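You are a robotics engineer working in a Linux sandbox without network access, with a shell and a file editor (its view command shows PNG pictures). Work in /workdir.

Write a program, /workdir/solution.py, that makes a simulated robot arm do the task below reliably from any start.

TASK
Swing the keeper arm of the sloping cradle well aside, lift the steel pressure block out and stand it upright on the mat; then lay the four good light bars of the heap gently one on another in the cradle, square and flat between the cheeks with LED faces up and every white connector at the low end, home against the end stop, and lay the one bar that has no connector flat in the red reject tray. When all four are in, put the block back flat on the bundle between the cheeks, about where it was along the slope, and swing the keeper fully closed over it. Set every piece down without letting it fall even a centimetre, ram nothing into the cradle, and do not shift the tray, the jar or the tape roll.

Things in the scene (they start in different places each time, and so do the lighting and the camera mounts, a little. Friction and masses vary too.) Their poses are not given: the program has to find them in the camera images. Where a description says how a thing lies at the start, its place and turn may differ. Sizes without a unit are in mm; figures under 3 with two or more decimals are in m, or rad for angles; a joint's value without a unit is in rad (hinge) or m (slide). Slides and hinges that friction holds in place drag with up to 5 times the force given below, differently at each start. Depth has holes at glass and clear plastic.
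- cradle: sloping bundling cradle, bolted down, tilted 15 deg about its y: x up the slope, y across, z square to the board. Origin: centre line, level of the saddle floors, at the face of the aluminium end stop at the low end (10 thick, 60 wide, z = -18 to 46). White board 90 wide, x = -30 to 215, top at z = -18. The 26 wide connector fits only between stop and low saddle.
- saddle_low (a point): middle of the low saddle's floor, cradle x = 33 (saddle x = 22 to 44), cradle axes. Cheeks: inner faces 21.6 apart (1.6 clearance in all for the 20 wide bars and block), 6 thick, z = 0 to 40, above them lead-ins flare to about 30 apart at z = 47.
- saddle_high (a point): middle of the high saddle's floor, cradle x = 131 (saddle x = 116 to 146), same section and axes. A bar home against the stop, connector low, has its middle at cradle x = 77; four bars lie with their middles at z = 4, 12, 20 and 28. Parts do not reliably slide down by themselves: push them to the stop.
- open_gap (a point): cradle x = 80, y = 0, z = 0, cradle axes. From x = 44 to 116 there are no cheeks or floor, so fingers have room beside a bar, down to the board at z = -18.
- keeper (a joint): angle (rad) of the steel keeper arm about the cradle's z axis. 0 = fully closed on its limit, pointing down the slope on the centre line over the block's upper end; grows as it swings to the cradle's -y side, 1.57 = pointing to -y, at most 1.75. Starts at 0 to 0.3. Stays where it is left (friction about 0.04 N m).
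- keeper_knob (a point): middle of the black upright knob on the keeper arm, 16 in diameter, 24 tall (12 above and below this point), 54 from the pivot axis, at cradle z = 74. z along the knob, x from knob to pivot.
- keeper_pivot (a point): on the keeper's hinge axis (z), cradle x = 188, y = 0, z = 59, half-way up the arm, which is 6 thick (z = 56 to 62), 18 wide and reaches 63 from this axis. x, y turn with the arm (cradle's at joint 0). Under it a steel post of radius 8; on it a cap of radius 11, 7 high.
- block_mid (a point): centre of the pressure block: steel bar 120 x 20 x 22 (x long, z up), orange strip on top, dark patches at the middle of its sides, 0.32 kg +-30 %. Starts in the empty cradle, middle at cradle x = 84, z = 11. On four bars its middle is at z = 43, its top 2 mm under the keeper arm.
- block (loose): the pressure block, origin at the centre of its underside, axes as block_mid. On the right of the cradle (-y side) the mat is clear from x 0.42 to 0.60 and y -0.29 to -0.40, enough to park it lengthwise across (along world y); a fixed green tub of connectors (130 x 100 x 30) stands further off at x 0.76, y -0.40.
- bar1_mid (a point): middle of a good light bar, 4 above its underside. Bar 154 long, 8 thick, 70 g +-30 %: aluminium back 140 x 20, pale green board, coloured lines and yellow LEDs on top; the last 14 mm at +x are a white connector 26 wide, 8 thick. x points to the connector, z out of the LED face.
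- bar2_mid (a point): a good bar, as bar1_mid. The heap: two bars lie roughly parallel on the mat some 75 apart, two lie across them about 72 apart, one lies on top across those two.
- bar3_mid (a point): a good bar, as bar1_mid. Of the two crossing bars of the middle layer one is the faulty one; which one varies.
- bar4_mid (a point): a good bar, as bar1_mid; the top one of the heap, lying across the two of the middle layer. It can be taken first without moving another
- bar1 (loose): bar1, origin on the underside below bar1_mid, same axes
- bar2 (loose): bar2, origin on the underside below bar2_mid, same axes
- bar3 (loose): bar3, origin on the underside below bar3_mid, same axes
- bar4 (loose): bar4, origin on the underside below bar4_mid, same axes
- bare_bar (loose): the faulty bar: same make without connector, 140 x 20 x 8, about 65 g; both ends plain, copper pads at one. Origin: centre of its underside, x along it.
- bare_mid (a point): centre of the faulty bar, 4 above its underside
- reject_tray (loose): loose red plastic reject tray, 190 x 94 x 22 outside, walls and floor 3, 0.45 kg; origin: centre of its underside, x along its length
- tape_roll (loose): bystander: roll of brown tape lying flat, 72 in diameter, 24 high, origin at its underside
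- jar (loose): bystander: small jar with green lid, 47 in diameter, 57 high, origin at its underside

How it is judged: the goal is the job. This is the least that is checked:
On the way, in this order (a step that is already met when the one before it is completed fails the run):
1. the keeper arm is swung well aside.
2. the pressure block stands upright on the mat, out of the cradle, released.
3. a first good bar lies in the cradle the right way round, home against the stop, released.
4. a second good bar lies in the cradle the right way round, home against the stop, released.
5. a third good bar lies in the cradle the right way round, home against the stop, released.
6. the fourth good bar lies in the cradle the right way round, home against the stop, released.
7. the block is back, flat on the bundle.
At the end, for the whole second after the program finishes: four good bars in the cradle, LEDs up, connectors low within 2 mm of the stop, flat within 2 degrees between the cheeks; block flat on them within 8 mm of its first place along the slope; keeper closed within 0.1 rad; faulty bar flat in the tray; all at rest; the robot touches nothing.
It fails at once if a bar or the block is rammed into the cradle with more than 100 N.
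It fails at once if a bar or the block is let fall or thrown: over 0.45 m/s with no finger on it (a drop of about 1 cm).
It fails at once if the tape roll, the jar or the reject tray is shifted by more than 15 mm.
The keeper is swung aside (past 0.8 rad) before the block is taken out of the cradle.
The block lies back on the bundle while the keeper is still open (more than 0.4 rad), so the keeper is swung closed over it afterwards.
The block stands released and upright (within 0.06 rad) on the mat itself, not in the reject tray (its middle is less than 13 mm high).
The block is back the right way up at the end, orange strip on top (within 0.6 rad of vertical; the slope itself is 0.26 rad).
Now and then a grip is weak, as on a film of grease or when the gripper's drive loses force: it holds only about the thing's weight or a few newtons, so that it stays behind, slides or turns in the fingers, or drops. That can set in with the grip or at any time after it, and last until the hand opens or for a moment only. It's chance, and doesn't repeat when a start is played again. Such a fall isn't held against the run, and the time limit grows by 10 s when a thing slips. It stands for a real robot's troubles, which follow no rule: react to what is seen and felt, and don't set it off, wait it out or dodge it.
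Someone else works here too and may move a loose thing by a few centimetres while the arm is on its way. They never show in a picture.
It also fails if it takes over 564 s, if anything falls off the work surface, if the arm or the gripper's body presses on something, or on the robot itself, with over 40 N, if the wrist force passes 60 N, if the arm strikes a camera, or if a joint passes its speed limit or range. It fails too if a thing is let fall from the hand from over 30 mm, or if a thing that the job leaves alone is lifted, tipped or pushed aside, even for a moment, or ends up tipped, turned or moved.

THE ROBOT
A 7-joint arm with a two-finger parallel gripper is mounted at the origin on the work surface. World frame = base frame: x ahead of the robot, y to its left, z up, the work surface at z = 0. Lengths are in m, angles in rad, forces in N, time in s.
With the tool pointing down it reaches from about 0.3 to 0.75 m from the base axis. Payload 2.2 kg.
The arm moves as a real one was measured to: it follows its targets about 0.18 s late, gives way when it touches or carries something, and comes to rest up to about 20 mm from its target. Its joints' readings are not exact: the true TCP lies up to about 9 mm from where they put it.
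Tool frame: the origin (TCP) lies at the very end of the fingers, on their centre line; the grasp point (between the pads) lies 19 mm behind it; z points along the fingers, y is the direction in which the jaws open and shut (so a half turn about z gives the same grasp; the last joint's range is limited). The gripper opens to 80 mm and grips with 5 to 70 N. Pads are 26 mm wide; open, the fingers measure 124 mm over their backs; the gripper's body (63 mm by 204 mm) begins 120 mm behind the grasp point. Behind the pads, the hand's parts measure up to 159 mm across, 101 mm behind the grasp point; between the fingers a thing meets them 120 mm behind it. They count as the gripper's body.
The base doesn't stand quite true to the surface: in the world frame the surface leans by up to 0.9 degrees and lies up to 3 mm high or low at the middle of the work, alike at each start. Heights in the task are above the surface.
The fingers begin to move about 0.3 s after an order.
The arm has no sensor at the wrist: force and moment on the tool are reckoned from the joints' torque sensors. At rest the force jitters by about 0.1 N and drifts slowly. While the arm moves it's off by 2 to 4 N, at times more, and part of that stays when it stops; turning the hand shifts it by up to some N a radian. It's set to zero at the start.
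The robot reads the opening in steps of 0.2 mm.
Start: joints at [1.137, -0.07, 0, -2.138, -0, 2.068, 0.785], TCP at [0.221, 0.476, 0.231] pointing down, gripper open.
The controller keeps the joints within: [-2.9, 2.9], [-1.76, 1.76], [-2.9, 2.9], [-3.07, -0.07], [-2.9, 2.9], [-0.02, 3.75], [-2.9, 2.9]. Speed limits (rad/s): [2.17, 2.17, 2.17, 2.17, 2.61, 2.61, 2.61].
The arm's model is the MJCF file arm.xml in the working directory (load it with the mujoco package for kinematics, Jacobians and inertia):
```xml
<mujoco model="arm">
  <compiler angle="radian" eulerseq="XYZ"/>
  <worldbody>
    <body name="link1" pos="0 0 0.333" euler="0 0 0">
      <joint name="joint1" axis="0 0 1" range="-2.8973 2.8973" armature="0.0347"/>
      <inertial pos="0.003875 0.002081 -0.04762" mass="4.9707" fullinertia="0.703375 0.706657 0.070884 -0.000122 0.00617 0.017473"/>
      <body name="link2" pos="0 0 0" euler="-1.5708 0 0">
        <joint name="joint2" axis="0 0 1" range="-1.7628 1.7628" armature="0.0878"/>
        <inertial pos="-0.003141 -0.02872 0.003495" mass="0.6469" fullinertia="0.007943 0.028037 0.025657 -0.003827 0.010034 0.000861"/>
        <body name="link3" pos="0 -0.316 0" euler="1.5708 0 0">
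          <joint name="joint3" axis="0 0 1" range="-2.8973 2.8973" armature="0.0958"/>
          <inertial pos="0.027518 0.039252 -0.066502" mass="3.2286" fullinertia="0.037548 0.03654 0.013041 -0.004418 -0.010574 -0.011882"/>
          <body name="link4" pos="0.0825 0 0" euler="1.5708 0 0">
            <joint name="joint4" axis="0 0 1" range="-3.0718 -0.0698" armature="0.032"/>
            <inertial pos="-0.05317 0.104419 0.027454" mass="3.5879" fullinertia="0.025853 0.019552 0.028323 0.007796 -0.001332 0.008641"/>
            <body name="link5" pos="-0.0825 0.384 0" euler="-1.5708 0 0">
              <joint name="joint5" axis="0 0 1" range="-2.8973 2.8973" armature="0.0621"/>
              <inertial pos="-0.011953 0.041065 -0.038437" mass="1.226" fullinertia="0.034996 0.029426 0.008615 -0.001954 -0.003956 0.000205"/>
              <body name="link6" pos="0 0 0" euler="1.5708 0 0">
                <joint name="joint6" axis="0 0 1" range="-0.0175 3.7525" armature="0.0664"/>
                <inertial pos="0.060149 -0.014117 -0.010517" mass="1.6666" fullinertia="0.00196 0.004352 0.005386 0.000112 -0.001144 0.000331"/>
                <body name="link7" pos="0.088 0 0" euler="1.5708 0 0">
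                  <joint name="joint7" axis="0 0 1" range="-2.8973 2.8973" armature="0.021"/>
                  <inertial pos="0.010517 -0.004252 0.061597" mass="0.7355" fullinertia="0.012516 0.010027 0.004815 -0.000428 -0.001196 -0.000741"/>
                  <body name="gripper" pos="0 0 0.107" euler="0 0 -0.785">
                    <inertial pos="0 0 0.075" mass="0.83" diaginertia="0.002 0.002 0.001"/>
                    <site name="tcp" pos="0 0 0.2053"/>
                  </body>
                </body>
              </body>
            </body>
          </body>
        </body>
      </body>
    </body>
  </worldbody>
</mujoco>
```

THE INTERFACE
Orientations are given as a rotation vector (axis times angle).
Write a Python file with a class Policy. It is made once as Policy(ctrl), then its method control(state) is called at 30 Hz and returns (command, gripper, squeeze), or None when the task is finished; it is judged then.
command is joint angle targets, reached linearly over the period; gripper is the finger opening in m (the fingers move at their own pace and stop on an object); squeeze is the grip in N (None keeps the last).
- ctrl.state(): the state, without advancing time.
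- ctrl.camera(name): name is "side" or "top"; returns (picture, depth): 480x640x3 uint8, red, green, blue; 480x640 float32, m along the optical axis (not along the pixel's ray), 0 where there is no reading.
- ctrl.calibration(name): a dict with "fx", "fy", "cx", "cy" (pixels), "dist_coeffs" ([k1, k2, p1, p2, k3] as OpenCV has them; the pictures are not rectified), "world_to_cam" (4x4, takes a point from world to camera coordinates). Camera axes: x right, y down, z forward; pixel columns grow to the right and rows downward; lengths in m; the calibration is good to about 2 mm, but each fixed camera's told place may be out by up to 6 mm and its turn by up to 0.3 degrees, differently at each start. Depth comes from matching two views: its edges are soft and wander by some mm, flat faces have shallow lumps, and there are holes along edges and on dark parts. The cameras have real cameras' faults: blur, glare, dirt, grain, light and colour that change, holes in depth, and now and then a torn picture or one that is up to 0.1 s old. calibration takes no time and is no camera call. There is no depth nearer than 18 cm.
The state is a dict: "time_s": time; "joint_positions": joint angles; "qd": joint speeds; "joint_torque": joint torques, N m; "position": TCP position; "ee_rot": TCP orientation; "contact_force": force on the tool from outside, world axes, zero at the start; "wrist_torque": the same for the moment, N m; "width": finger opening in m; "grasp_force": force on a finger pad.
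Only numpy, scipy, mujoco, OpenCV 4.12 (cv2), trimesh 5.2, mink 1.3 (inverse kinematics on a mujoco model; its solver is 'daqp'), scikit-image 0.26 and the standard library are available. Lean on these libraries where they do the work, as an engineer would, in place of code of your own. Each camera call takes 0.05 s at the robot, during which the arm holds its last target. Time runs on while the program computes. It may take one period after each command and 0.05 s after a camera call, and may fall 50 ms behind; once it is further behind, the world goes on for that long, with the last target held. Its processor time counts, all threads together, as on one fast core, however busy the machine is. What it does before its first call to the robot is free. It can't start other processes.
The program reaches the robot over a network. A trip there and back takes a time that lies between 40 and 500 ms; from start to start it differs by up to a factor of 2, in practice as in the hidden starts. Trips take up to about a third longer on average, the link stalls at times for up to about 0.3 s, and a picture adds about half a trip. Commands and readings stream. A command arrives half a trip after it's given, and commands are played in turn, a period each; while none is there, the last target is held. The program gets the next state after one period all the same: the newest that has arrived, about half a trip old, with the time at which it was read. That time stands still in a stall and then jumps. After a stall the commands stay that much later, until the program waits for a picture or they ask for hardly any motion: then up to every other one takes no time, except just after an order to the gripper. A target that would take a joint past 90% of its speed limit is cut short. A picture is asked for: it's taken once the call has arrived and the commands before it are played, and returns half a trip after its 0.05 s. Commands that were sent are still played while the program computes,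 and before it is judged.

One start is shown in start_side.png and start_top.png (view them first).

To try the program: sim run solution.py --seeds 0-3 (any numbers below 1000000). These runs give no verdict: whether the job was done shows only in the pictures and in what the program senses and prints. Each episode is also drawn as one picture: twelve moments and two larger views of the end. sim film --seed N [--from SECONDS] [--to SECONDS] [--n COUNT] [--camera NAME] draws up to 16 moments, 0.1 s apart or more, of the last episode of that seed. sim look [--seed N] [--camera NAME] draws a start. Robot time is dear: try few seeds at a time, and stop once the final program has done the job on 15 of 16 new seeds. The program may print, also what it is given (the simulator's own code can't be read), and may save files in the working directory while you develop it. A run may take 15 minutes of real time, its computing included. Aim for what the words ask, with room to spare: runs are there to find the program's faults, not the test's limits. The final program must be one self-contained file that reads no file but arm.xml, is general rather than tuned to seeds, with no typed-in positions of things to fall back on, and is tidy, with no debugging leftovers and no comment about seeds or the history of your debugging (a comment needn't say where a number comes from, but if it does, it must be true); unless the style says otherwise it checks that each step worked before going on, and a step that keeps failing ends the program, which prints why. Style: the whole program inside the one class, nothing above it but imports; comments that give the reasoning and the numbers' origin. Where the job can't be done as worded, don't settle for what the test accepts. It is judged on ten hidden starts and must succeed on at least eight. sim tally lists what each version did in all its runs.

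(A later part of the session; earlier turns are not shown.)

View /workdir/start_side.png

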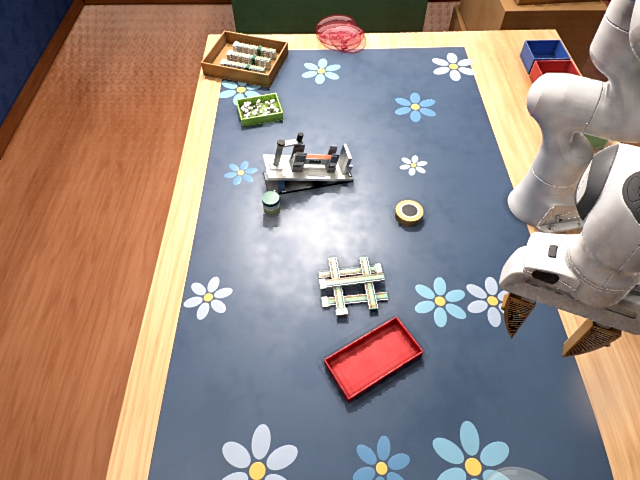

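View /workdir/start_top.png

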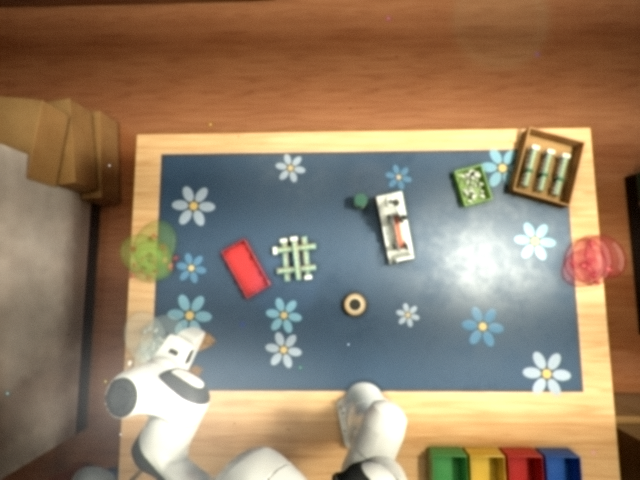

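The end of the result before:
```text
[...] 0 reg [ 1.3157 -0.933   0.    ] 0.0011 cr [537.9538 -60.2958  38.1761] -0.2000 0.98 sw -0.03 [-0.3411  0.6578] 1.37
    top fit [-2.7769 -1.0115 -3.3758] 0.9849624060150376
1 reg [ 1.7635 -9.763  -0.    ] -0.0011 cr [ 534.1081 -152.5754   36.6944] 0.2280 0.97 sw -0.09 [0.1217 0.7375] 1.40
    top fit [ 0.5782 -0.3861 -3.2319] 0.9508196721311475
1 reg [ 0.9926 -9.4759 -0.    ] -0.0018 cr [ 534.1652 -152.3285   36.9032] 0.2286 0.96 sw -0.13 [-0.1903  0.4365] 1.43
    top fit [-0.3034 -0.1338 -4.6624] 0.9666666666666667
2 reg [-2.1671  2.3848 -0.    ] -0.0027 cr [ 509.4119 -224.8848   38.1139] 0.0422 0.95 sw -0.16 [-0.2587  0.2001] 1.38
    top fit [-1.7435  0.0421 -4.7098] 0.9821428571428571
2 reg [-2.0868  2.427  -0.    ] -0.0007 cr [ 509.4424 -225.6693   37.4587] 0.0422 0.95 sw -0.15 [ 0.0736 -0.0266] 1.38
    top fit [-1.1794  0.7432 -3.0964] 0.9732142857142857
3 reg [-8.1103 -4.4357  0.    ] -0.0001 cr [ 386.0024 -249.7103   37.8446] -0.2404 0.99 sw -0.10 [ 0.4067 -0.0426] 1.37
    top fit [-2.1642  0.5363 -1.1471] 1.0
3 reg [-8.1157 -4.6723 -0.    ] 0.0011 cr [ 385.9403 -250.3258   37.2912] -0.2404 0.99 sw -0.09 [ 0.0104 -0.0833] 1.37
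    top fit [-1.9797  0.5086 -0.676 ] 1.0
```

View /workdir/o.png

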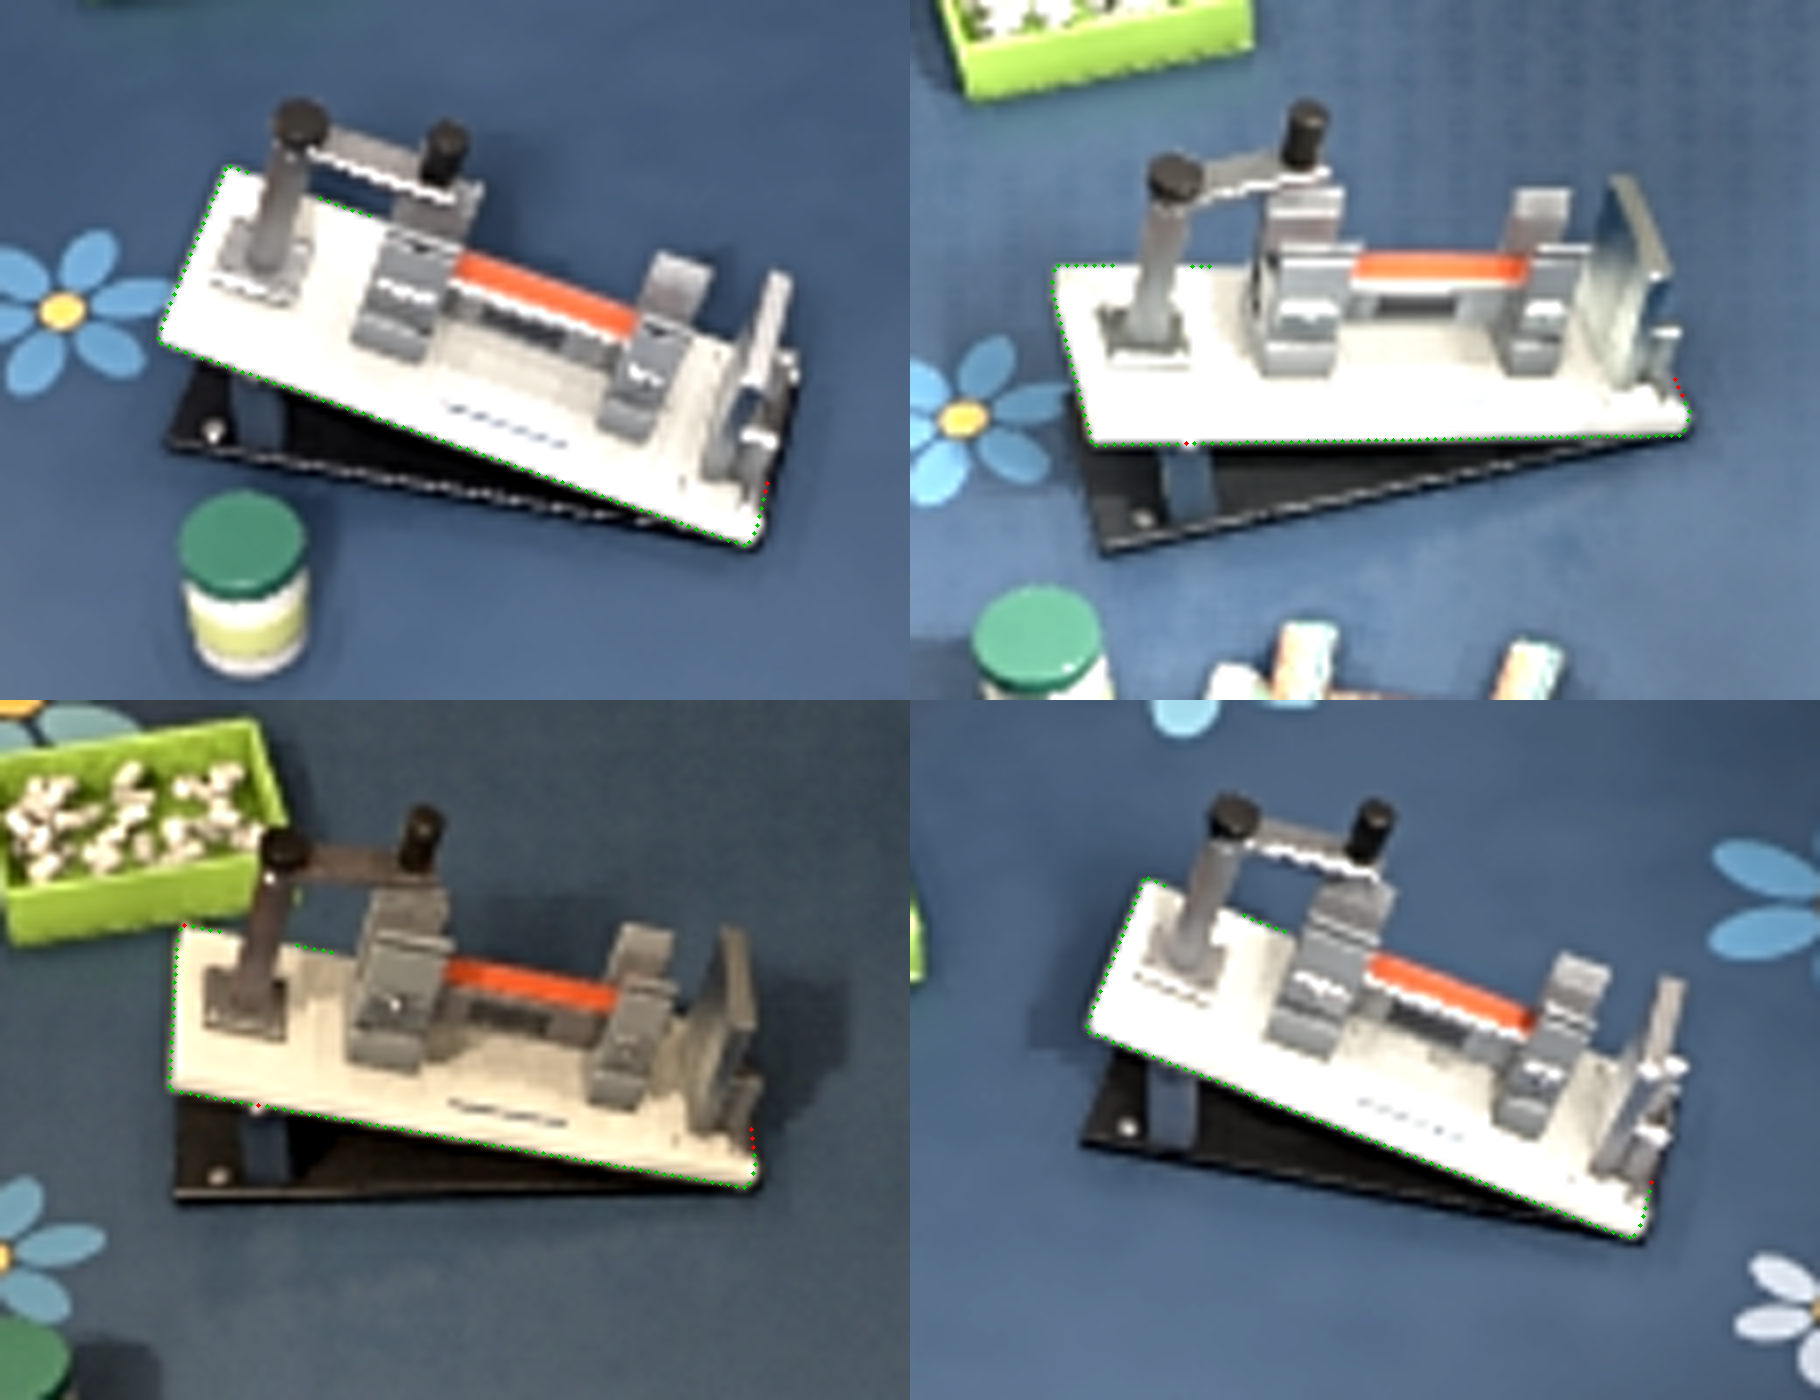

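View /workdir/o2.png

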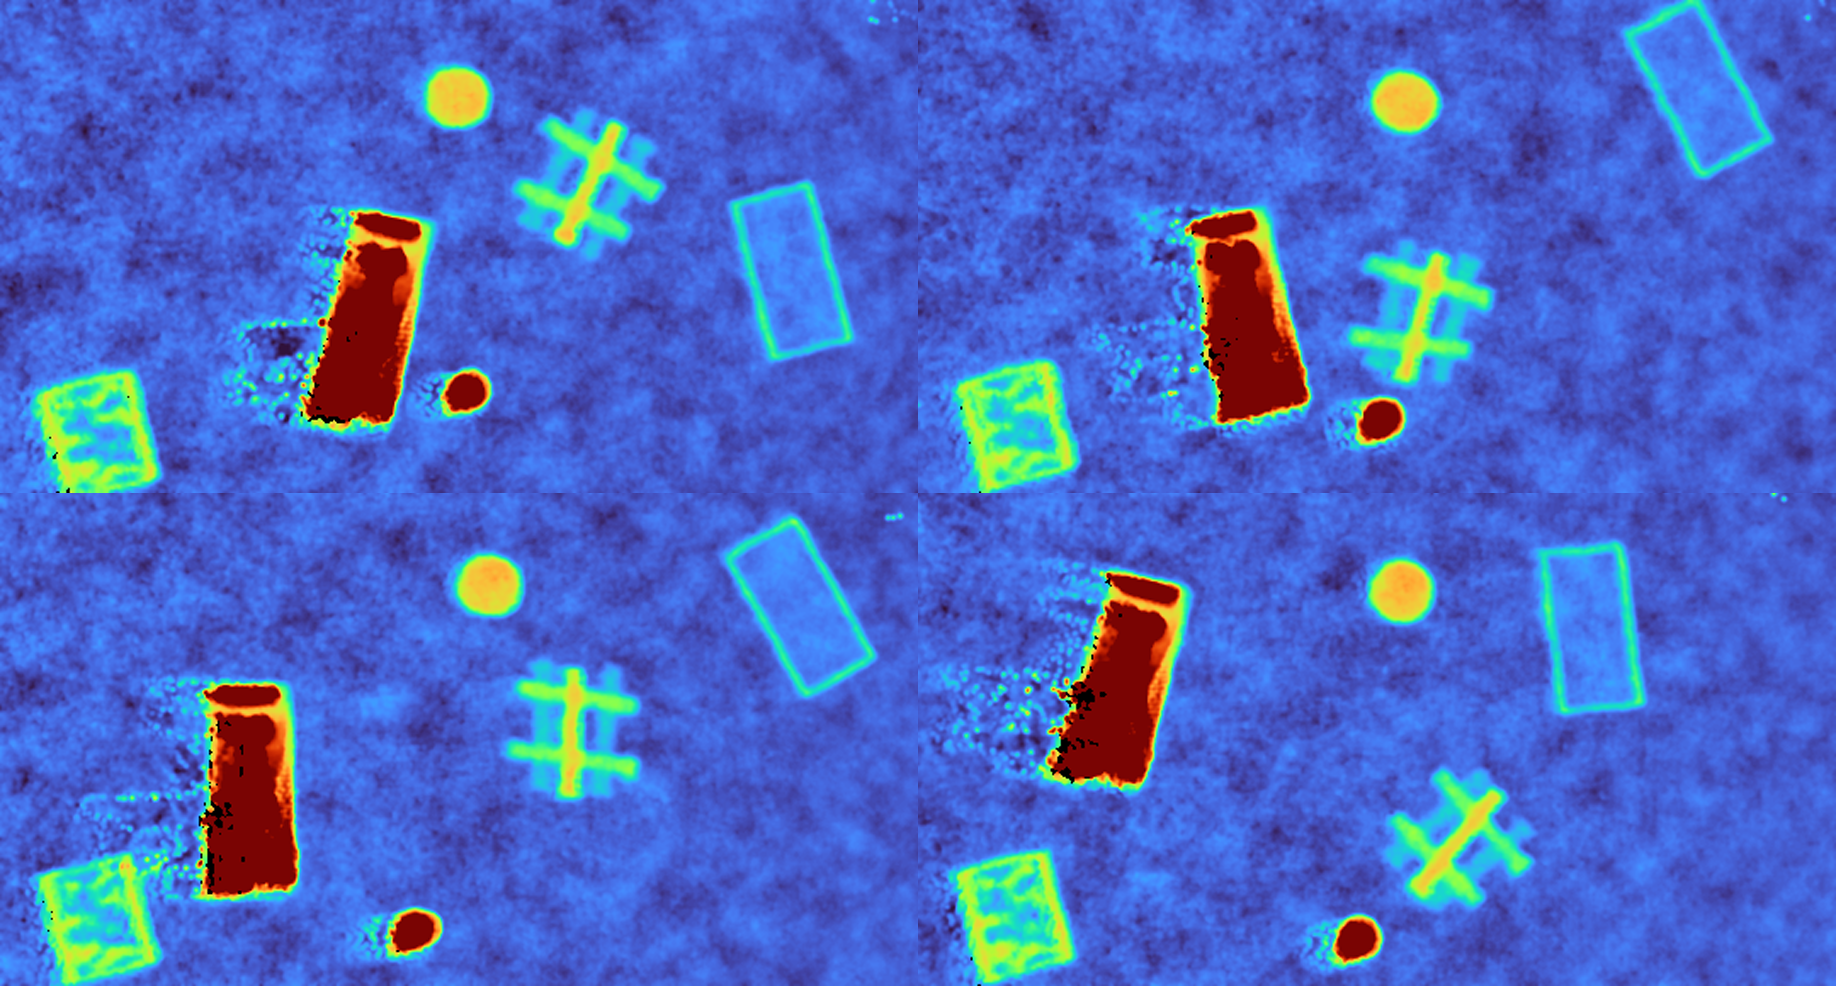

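```bash
cd /workdir; sed -i 's/(-18 - self.BOARD, -18))\]/(-28, -18))]  # its thickness is as seen in pictures/' dev/p_see.py; cat > dev/p_see2.py <<'E'

    def knob_place(self, angle):
        """The keeper's knob in the cradle's frame, at the given opening angle."""
        return self.frame((0.188, 0, 0.074), angle) @ self.frame((-0.054, 0, 0))

    def find_keeper(self, side):
        """Opening angle of the keeper: where on its arc the picture is dark enough to be the black knob."""
        angles = np.arange(-0.1, 1.85, 0.01)
        inside = self.lattice((-4, 0, 4), (-4, 0, 4), (-6, -2, 2, 6, 10))
        shade = [self.colours(side, self.apply(self.cradle @ self.knob_place(a), inside)).max(1).mean() for a in angles]
        guess = angles[np.argmin(shade)]
        knob = [np.vstack([self.lattice([8 * np.cos(a)], [8 * np.sin(a)], (-12, 12)) for a in np.arange(8) * np.pi / 4])]
        fit = self.fit_outline(side, -side.rgb.max(2), knob, lambda x: self.cradle @ self.knob_place(guess + x[0]),
                               (0.15,), reach=2.0)
        self.dbg = fit, guess
        return guess + fit.x[0]

    @staticmethod
    def redness(view):
        return view.rgb[..., 0] - view.rgb[..., 1]

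    def find_tray(self, scene):
        floor = self.cell_centres() + (0, 0, 0.011)
        red = self.colours(scene.top, floor.reshape(-1, 3)).reshape(floor.shape)
        found = [b for b in self.blobs(ndimage.binary_opening(red[..., 0] > 1.3 * red[..., 1:].max(2), iterations=3))
                 if 0.16 < b[1] < 0.22 and 0.07 < b[2] < 0.12]
        if not found:
            return None
        centre, _, _, yaw = found[0]
        fit = self.fit_tray(scene.side, self.frame((*centre, 0), yaw))
        self.dbg = fit
        return fit.pose if fit.support > 0.5 else self.frame((*centre, 0), yaw)

    def fit_tray(self, side, T):
        return self.fit_lying(side, self.redness(side), [self.lattice((-95, 95), (-47, 47), (0, 22))], T, reach=4)

    def ridges(self, heights, allowed):
        """Middles and headings of the strips, about a bar wide and long, that stand above both their sides."""
        cell = self.GRID[2]
        centres = self.cell_centres()
        size = int(np.hypot(*heights.shape))
        best, best_yaw = np.zeros_like(heights), np.zeros_like(heights)
        for degrees in range(0, 180, 4):
            turn = cv2.getRotationMatrix2D((heights.shape[1] / 2, heights.shape[0] / 2), degrees, 1)
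            turn[:, 2] += (size - np.array(heights.shape[::-1])) / 2
            strip = cv2.blur(cv2.warpAffine(heights, turn, (size, size)), (5, 5))
            flank = round(0.019 / cell)
            rise = strip - (np.roll(strip, flank, 1) + np.roll(strip, -flank, 1)) / 2
            # A step has one high side, so it is no ridge.
            rise = np.minimum(rise, strip - np.maximum(np.roll(strip, flank, 1), np.roll(strip, -flank, 1)) + 0.004)
            score = cv2.blur(0.8 * np.clip(rise, -0.006, 0.006) + 0.2 * np.clip(rise, 0, 0.012), (1, round(0.138 / cell)))
            score = cv2.warpAffine(score, turn, heights.shape[::-1], flags=cv2.WARP_INVERSE_MAP | cv2.INTER_LINEAR)
            best_yaw[score > best] = -np.radians(degrees)
            best = np.maximum(best, score)
        best *= allowed
        found = []
        while len(found) < 9 and best.max() > 0.0025:
            at = np.unravel_index(best.argmax(), best.shape)
            T = self.frame(centres[at], best_yaw[at])
            found.append((T, best[at]))
            local = self.apply(np.linalg.inv(T), centres)
            alike = abs(np.sin(best_yaw - best_yaw[at])) < 0.45
            best[alike & (abs(local[..., 0]) < 0.12) & (abs(local[..., 1]) < 0.016)] = 0
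        return found

    def top_face(self, scene, T, half_length):
        """Lifts and tilts a ridge's frame onto its top face. Also gives how far anything on it stands out."""
        along = np.arange(-half_length, half_length + 1, 4)
        profile = self.sample(scene.heights.T, self.cells(self.apply(T, self.lattice(along, (-3, 0, 3), (0,)))))
        profile = profile.reshape(-1, 3).mean(1)
        slope, middle = least_squares(lambda x: x[0] * along / 1000 + x[1] - profile, (0, np.median(profile)),
                                      loss="soft_l1", f_scale=0.001).x
        lump = ndimage.uniform_filter1d(profile - slope * along / 1000 - middle, 3).max()
        return self.frame((*T[:2, 3], middle), self.heading(T), np.arctan(slope)), lump

    def read_bar(self, scene, ridge):
        """The bar that a ridge stands for, if it is one: its pose, kind and whether anything lies on it."""
        face, lump = self.top_face(scene, ridge, 56)
        height = face[2, 3] + 0.001  # soft depth edges take about this much off a narrow strip
        if abs(face[2, 0]) < 0.04 and height < 0.028:  # lying level, on the mat or on one or two bars
            face = self.frame((*face[:2, 3], 0.008 * max(1, round(height / 0.008))), self.heading(face))
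        T = face @ self.frame((0, 0, -0.008))
        red = scene.side.rgb[..., 0]
        T = self.fit_lying(scene.side, red, self.bar_shape(False), T, keep=lambda p: abs(p[:, 0]) < 0.055).pose
        options = []
        for good, start in ((False, T), (True, T), (True, T @ self.frame((0, 0, 0), np.pi))):
            shape = self.bar_shape(good)
            start = self.slide_to_ends(scene.side, shape, start)
            fit = self.fit_lying(scene.side, red, shape, start, reach=2.0)
            # A connector is as blue as it is red, the board is not: so blue tells them apart in both cameras.
            ends = [np.mean([self.blueness(view, fit.pose, x) for view in (scene.side, scene.top)])
                    for x in ((70, -70) if good else (63, -63))]
            evidence = ends[0] - ends[1] if good else 0.15 - max(ends)
            options.append((fit.end_support + fit.support + 2 * np.clip(evidence, -0.3, 0.3), good, fit, ends))
        _, good, fit, _ = max(options, key=lambda option: option[0])
        r, g, b = np.median(self.colours(scene.top, self.apply(fit.pose, self.lattice(range(-50, 50, 4), (0,), (8,)))), 0)
        self.dbg = options, height, (r, g, b)
        return SimpleNamespace(pose=fit.pose, good=good, support=fit.support, covered=lump > 0.004, lump=lump, fit=fit)

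    def blueness(self, view, T, x):
        """How much bluer a bar's top is at x (mm) than along its board, as a share."""
        patch = self.colours(view, self.apply(T, self.lattice((x - 2, x, x + 2), (-5, 0, 5), (8,))))
        board = self.colours(view, self.apply(T, self.lattice(range(-50, 50, 4), (-3, 3), (8,))))
        return patch[:, 2].mean() / np.median(board[:, 2]) - 1

    def slide_to_ends(self, view, shape, T, image=None):
        """Slides a shape along its length to where its ends lie on the strongest edges."""
        image = view.rgb[..., 0] if image is None else image
        points, normals = self.outline(view.cam, shape, T)
        ends = abs(points[:, 0]) > abs(np.vstack(shape)[:, 0]).max() - 0.0145
        shifts = np.arange(-0.02, 0.0201, 0.001)
        contrast = []
        for shift in shifts:
            pixels = self.project(view.cam, self.apply(T, points[ends] + (shift, 0, 0)))
            contrast.append(np.sum(self.sample(image, pixels - normals[ends]) - self.sample(image, pixels + normals[ends])))
        return T @ self.frame((shifts[np.argmax(contrast)], 0, 0))
E
sed -i 's#open(.dev/p_see.py.).read())#open("dev/p_see.py").read()+open("dev/p_see2.py").read())#' dev/t1.py
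cat > dev/t2.py <<'E'
from t1 import *
import time
ims=[];ims2=[]
for k in range(4):
    P=mk(load(k)); s,t=P.shoot('side',3),P.shoot('top',3); P.level_camera(s); P.level_camera(t); P.register_top(s,t); P.cradle=P.find_cradle(s,t)
    s,t=P.shoot('side',2),P.shoot('top',2)
    print('keeper',P.find_keeper(s),P.dbg[1],P.dbg[0].support); ims2.append(show(s,[P.dbg[0]],10,(45,40)))
    h,kn=P.height_map(s,t); sc=SimpleNamespace(side=s,top=t,heights=h); tr=P.find_tray(sc); print('tray',tr[:3,3],P.dbg.support,P.dbg.x)
    t0=time.time(); R=P.ridges(h,np.ones_like(h)); print('ridge t',time.time()-t0); fs=[]
    for T,score in R:
        t0=time.time();b=P.read_bar(sc,T); o,hh,c=P.dbg
        print('%.1f'%(score*1000),T[:2,3],'%.2f'%P.heading(T),'h %.1f lump %.1f'%(hh*1000,b.lump*1000),b.good,b.pose[:3,3],'%.2f'%P.heading(b.pose),np.round(c),' | '.join('%.2f s%.2f e%.2f b%.2f %.2f'%(x[0],x[2].support,x[2].end_support,*x[3]) for x in o),'%.2f'%(time.time()-t0))
        if b.support>.5 and 0<T[1,3]<.35 and hasattr(b.fit,'dbg') and c[0]<1.2*c[1]: fs.append(b.fit)
    ims.append(show(s,fs,9,(100,90)))
cv2.imwrite('o.png',np.vstack([np.hstack(ims[:2]),np.hstack(ims[2:]),np.hstack(ims2)]))
E
python dev/t2.py
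```

View /workdir/o.png

```text
keeper 0.03258770968014005 -0.060000000000000026 1.0
tray [0.5789 0.4124 0.    ] 1.0 [ 0.0013  0.0058 -0.0005]
ridge t 0.29126715660095215
7.2 [ 0.646 -0.09 ] -0.21 h 96.0 lump 19.3 True [ 0.664  -0.0807  0.0916] -0.00 [121.  81.  57.] 0.52 s0.62 e0.50 b0.76 -0.26 | 1.64 s0.59 e0.45 b0.87 -0.21 | 0.36 s0.60 e0.36 b-0.24 0.78 0.24
7.1 [0.47  0.176] -0.42 h 22.9 lump 1.1 True [0.4757 0.1765 0.016 ] -0.43 [115. 136. 107.] 0.85 s0.75 e0.58 b0.39 0.03 | 2.50 s0.90 e1.00 b0.39 0.01 | 0.97 s0.72 e0.86 b0.02 0.40 0.23
6.5 [ 0.762 -0.36 ] -2.93 h 18.3 lump 2.6 False [ 0.7673 -0.3536  0.008 ] -2.90 [ 89. 117.  57.] 1.64 s0.74 e0.50 b-0.05 -0.15 | 0.92 s0.68 e0.56 b-0.06 0.10 | 1.46 s0.66 e0.56 b0.11 -0.01 0.21
6.5 [0.61  0.372] -2.86 h 10.9 lump 0.8 True [0.6087 0.3752 0.    ] -2.88 [148.  54.  48.] 1.20 s0.50 e0.50 b0.05 -0.33 | 1.49 s0.45 e0.44 b0.07 -0.29 | 0.36 s0.46 e0.50 b-0.32 0.05 0.22
6.4 [0.444 0.182] -2.16 h 16.2 lump 7.3 True [0.4451 0.1887 0.008 ] 1.00 [117. 138. 106.] 1.12 s0.57 e0.50 b0.02 0.13 | 0.72 s0.51 e0.81 b0.02 0.53 | 2.22 s0.68 e0.94 b0.54 0.03 0.21
6.4 [0.548 0.448] -2.86 h 10.6 lump 0.7 True [0.5489 0.4418 0.    ] -2.94 [99. 22. 18.] 0.85 s0.47 e0.35 b0.01 0.14 | 0.92 s0.28 e0.50 b0.10 0.03 | -0.05 s0.34 e0.21 b0.02 0.72 0.29
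6.2 [0.504 0.152] -1.95 h 16.3 lump 7.7 False [0.506  0.1535 0.008 ] -2.00 [114. 133. 102.] 1.90 s0.67 e1.00 b0.04 -0.06 | 0.42 s0.58 e0.44 b-0.43 -0.03 | 0.40 s0.56 e0.44 b-0.38 0.03 0.22
5.8 [ 0.734 -0.14 ] -0.84 h 58.2 lump 12.3 False [ 0.722  -0.134   0.0672] -0.96 [151. 159. 141.] 1.38 s0.37 e0.42 b-0.36 -0.59 | 0.84 s0.28 e0.33 b-0.54 -0.65 | 0.36 s0.25 e0.38 b-0.68 -0.55 0.22
5.7 [ 0.52  -0.076] -1.82 h 46.9 lump 21.1 True [ 0.515  -0.0936  0.0276] 1.20 [58. 66. 60.] 0.82 s0.40 e0.27 b-0.44 0.08 | -0.21 s0.22 e0.17 b-0.49 -0.10 | 1.29 s0.44 e0.25 b0.64 -0.15 0.19
keeper 0.29265347718995977 0.2999999999999998 1.0
tray [0.3631 0.3988 0.    ] 0.7737556561085973 [ 0.0005  0.0001 -0.0015]
ridge t 0.29160332679748535
7.1 [ 0.658 -0.134] -2.86 h 88.5 lump 36.7 True [ 0.6764 -0.1302  0.0851] 0.21 [81. 75. 73.] -0.17 s0.32 e0.10 b-0.04 0.44 | 0.46 s0.38 e0.18 b-0.14 -0.09 | 0.75 s0.29 e0.18 b0.11 -0.03 0.25
7.0 [0.63  0.072] -0.28 h 22.8 lump 2.3 True [0.6333 0.073  0.016 ] -0.31 [115. 142. 123.] 0.96 s0.68 e0.50 b0.26 -0.08 | 2.13 s0.77 e0.77 b0.30 -0.10 | 0.47 s0.61 e0.46 b-0.10 0.28 0.23
6.7 [0.59 0.08] -1.88 h 17.5 lump 8.0 True [0.5892 0.0797 0.008 ] 1.27 [ 99. 123. 102.] 0.73 s0.58 e0.50 b0.10 0.32 | 0.83 s0.55 e0.73 b0.12 0.35 | 2.18 s0.74 e1.00 b0.34 0.12 0.21
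6.4 [ 0.748 -0.36 ] -2.86 h 19.1 lump 3.7 True [ 0.7323 -0.3589  0.008 ] 0.24 [ 81. 116.  62.] 1.13 s0.71 e0.50 b-0.13 0.19 | 0.93 s0.64 e0.44 b0.12 0.20 | 1.33 s0.63 e0.56 b0.19 0.12 0.22
6.4 [0.388 0.362] -2.65 h 9.8 lump 1.7 True [0.3929 0.3675 0.    ] -2.66 [99. 29. 38.] 0.71 s0.47 e0.50 b0.28 -0.02 | 1.50 s0.45 e0.44 b0.24 -0.07 | 0.43 s0.44 e0.58 b-0.06 0.23 0.22
6.2 [0.662 0.056] -1.68 h 16.1 lump 6.7 False [0.6628 0.0603 0.008 ] -1.70 [109. 135. 115.] 1.80 s0.73 e1.00 b0.11 -0.11 | 0.69 s0.58 e0.47 b-0.29 -0.11 | 0.41 s0.57 e0.44 b-0.45 0.13 0.19
6.1 [0.328 0.43 ] -2.65 h 9.1 lump 0.7 True [0.3189 0.4268 0.    ] -2.66 [89. 24. 35.] 0.70 s0.12 e0.22 b-0.03 -0.16 | 1.10 s0.15 e0.35 b0.51 -0.20 | -0.16 s0.20 e0.24 b-0.21 0.76 0.24
5.9 [ 0.772 -0.45 ] -2.93 h 18.0 lump 2.8 True [ 0.7661 -0.4529  0.0087] 0.32 [ 74. 112.  60.] 1.20 s0.67 e0.88 b-0.20 0.32 | 0.83 s0.56 e0.56 b-0.23 -0.09 | 1.59 s0.55 e0.44 b0.35 0.04 0.23
5.8 [ 0.526 -0.184] -1.54 h 43.5 lump 19.9 True [ 0.5222 -0.1632  0.049 ] 1.51 [ 95. 110. 106.] 0.96 s0.42 e0.38 b-0.21 0.06 | 0.19 s0.42 e0.38 b-0.21 0.09 | 1.01 s0.18 e0.30 b0.07 -0.19 0.18
keeper 0.17718579620805963 0.059999999999999915 1.0
tray [0.3947 0.4211 0.    ] 0.8260869565217391 [ 0.0051  0.0013 -0.001 ]
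ridge t 0.2918214797973633
7.2 [ 0.616 -0.226] 0.00 h 83.9 lump 32.2 True [ 0.6271 -0.2205  0.0791] 0.67 [119. 114. 108.] 0.54 s0.57 e0.57 b0.52 -0.23 | 1.47 s0.49 e0.38 b0.61 -0.25 | 0.38 s0.56 e0.43 b-0.39 0.50 0.25
7.0 [0.538 0.154] 0.00 h 22.5 lump 1.2 True [0.5423 0.1548 0.016 ] -0.03 [179. 213. 185.] 0.63 s0.72 e0.50 b0.45 -0.04 | 2.21 s0.82 e0.79 b0.45 -0.05 | 0.52 s0.69 e0.43 b-0.06 0.44 0.22
6.7 [0.498 0.158] -1.75 h 17.2 lump 6.5 True [0.4979 0.1501 0.008 ] 1.41 [172. 204. 176.] 1.41 s0.63 e0.53 b0.03 -0.06 | 0.44 s0.57 e0.47 b-0.35 -0.03 | 1.47 s0.46 e0.41 b-0.03 -0.35 0.22
6.5 [0.428 0.388] -2.65 h 10.7 lump 0.6 True [0.4295 0.3948 0.    ] -2.62 [176.  66.  73.] 0.94 s0.48 e0.41 b0.13 -0.09 | 1.38 s0.43 e0.35 b0.14 -0.17 | 0.70 s0.44 e0.42 b0.11 0.19 0.23
6.5 [ 0.748 -0.36 ] -2.93 h 18.9 lump 3.8 True [ 0.7348 -0.3612  0.008 ] 0.24 [121. 165.  93.] 1.76 s0.79 e1.00 b-0.40 0.16 | 1.61 s0.77 e1.00 b0.09 0.17 | 1.89 s0.74 e1.00 b0.18 0.10 0.21
6.4 [ 0.676 -0.214] -2.65 h 87.3 lump 19.5 True [ 0.6546 -0.2259  0.0928] 0.53 [134. 143. 141.] 0.16 s0.21 e0.56 b-0.71 0.91 | -0.22 s0.18 e0.20 b-0.35 1.07 | 1.01 s0.21 e0.20 b1.11 -0.35 0.24
6.3 [0.364 0.456] -2.65 h 10.0 lump 0.9 False [0.3432 0.4523 0.    ] -2.63 [118.  67.  84.] 0.90 s0.42 e0.26 b0.04 -0.02 | 0.67 s0.37 e0.23 b0.08 0.04 | 0.49 s0.36 e0.14 b0.08 0.09 0.27
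6.1 [ 0.768 -0.452] -2.86 h 18.9 lump 1.1 True [ 0.7832 -0.455   0.008 ] 0.24 [ 84. 129.  81.] 1.07 s0.67 e1.00 b-0.09 0.90 | 0.71 s0.62 e0.56 b-0.11 0.12 | 1.46 s0.57 e0.44 b0.11 -0.11 0.23
6.1 [0.572 0.156] -1.75 h 16.1 lump 6.9 True [0.5708 0.1539 0.008 ] 1.41 [171. 203. 172.] 0.56 s0.56 e0.60 b-0.02 0.48 | 0.48 s0.50 e0.59 b0.04 0.51 | 2.21 s0.72 e0.88 b0.51 0.03 0.22
keeper 0.1839450166901384 0.0799999999999999 1.0
tray [0.4194 0.2738 0.    ] 0.9468599033816425 [-0.0019  0.0051  0.0014]
ridge t 0.29386281967163086
7.2 [ 0.486 -0.28 ] -0.28 h 88.5 lump 31.6 True [ 0.4951 -0.2786  0.0804] 0.07 [179. 141. 124.] 0.16 s0.51 e0.25 b0.47 0.01 | 1.24 s0.48 e0.17 b0.30 0.01 | 0.34 s0.47 e0.33 b0.02 0.25 0.24
7.1 [0.672 0.112] -0.63 h 23.7 lump 1.1 True [0.6698 0.1157 0.016 ] -0.68 [179. 216. 192.] 0.77 s0.65 e0.43 b0.31 -0.02 | 2.28 s0.76 e0.93 b0.31 0.01 | 0.88 s0.65 e0.81 b0.01 0.30 0.21
6.7 [ 0.748 -0.362] -2.86 h 19.9 lump 2.1 True [ 0.7315 -0.3608  0.008 ] 0.23 [148. 195. 116.] 1.30 s0.74 e0.50 b-0.15 0.12 | 1.03 s0.68 e0.56 b-0.06 0.04 | 1.38 s0.64 e0.56 b0.12 0.03 0.22
6.7 [0.4   0.314] -3.00 h 11.6 lump 0.7 True [0.3909 0.3069 0.    ] -3.01 [154.  51.  59.] 0.52 s0.46 e0.31 b0.27 0.04 | 1.01 s0.44 e0.33 b0.19 0.07 | 0.44 s0.41 e0.28 b0.08 0.21 0.25
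6.5 [ 0.768 -0.452] -2.93 h 20.1 lump 1.6 False [ 0.7723 -0.445   0.016 ] -2.90 [143. 195. 114.] 1.40 s0.70 e0.88 b-0.13 0.24 | 0.70 s0.59 e0.56 b-0.19 0.04 | 1.38 s0.61 e0.44 b0.05 -0.11 0.21
6.4 [0.42  0.226] -3.00 h 10.5 lump 1.1 True [0.4418 0.2306 0.    ] 0.13 [191.  89. 100.] -0.09 s0.44 e0.07 b-0.50 0.90 | 0.37 s0.47 e0.50 b-0.50 1.00 | 1.56 s0.46 e0.50 b0.32 -0.36 0.22
6.3 [0.648 0.144] -2.44 h 15.5 lump 8.2 True [0.6453 0.1438 0.008 ] 0.74 [168. 201. 186.] 1.21 s0.67 e0.46 b0.11 0.02 | 1.16 s0.57 e0.87 b0.11 0.25 | 1.94 s0.72 e0.93 b0.25 0.11 0.22
6.2 [ 0.546 -0.316] -1.95 h 72.3 lump 22.6 True [ 0.5501 -0.2983  0.0713] 1.19 [173. 186. 184.] 1.43 s0.40 e0.43 b-0.45 -0.17 | 0.34 s0.36 e0.29 b-0.33 -0.17 | 1.68 s0.53 e0.78 b-0.01 -0.20 0.21
6.1 [0.69  0.088] -2.37 h 16.5 lump 8.0 False [0.6898 0.0907 0.008 ] -2.36 [195. 227. 200.] 1.92 s0.77 e1.00 b0.07 -0.09 | 0.74 s0.65 e0.43 b-0.27 -0.11 | 0.46 s0.64 e0.43 b-0.41 0.07 0.22
```

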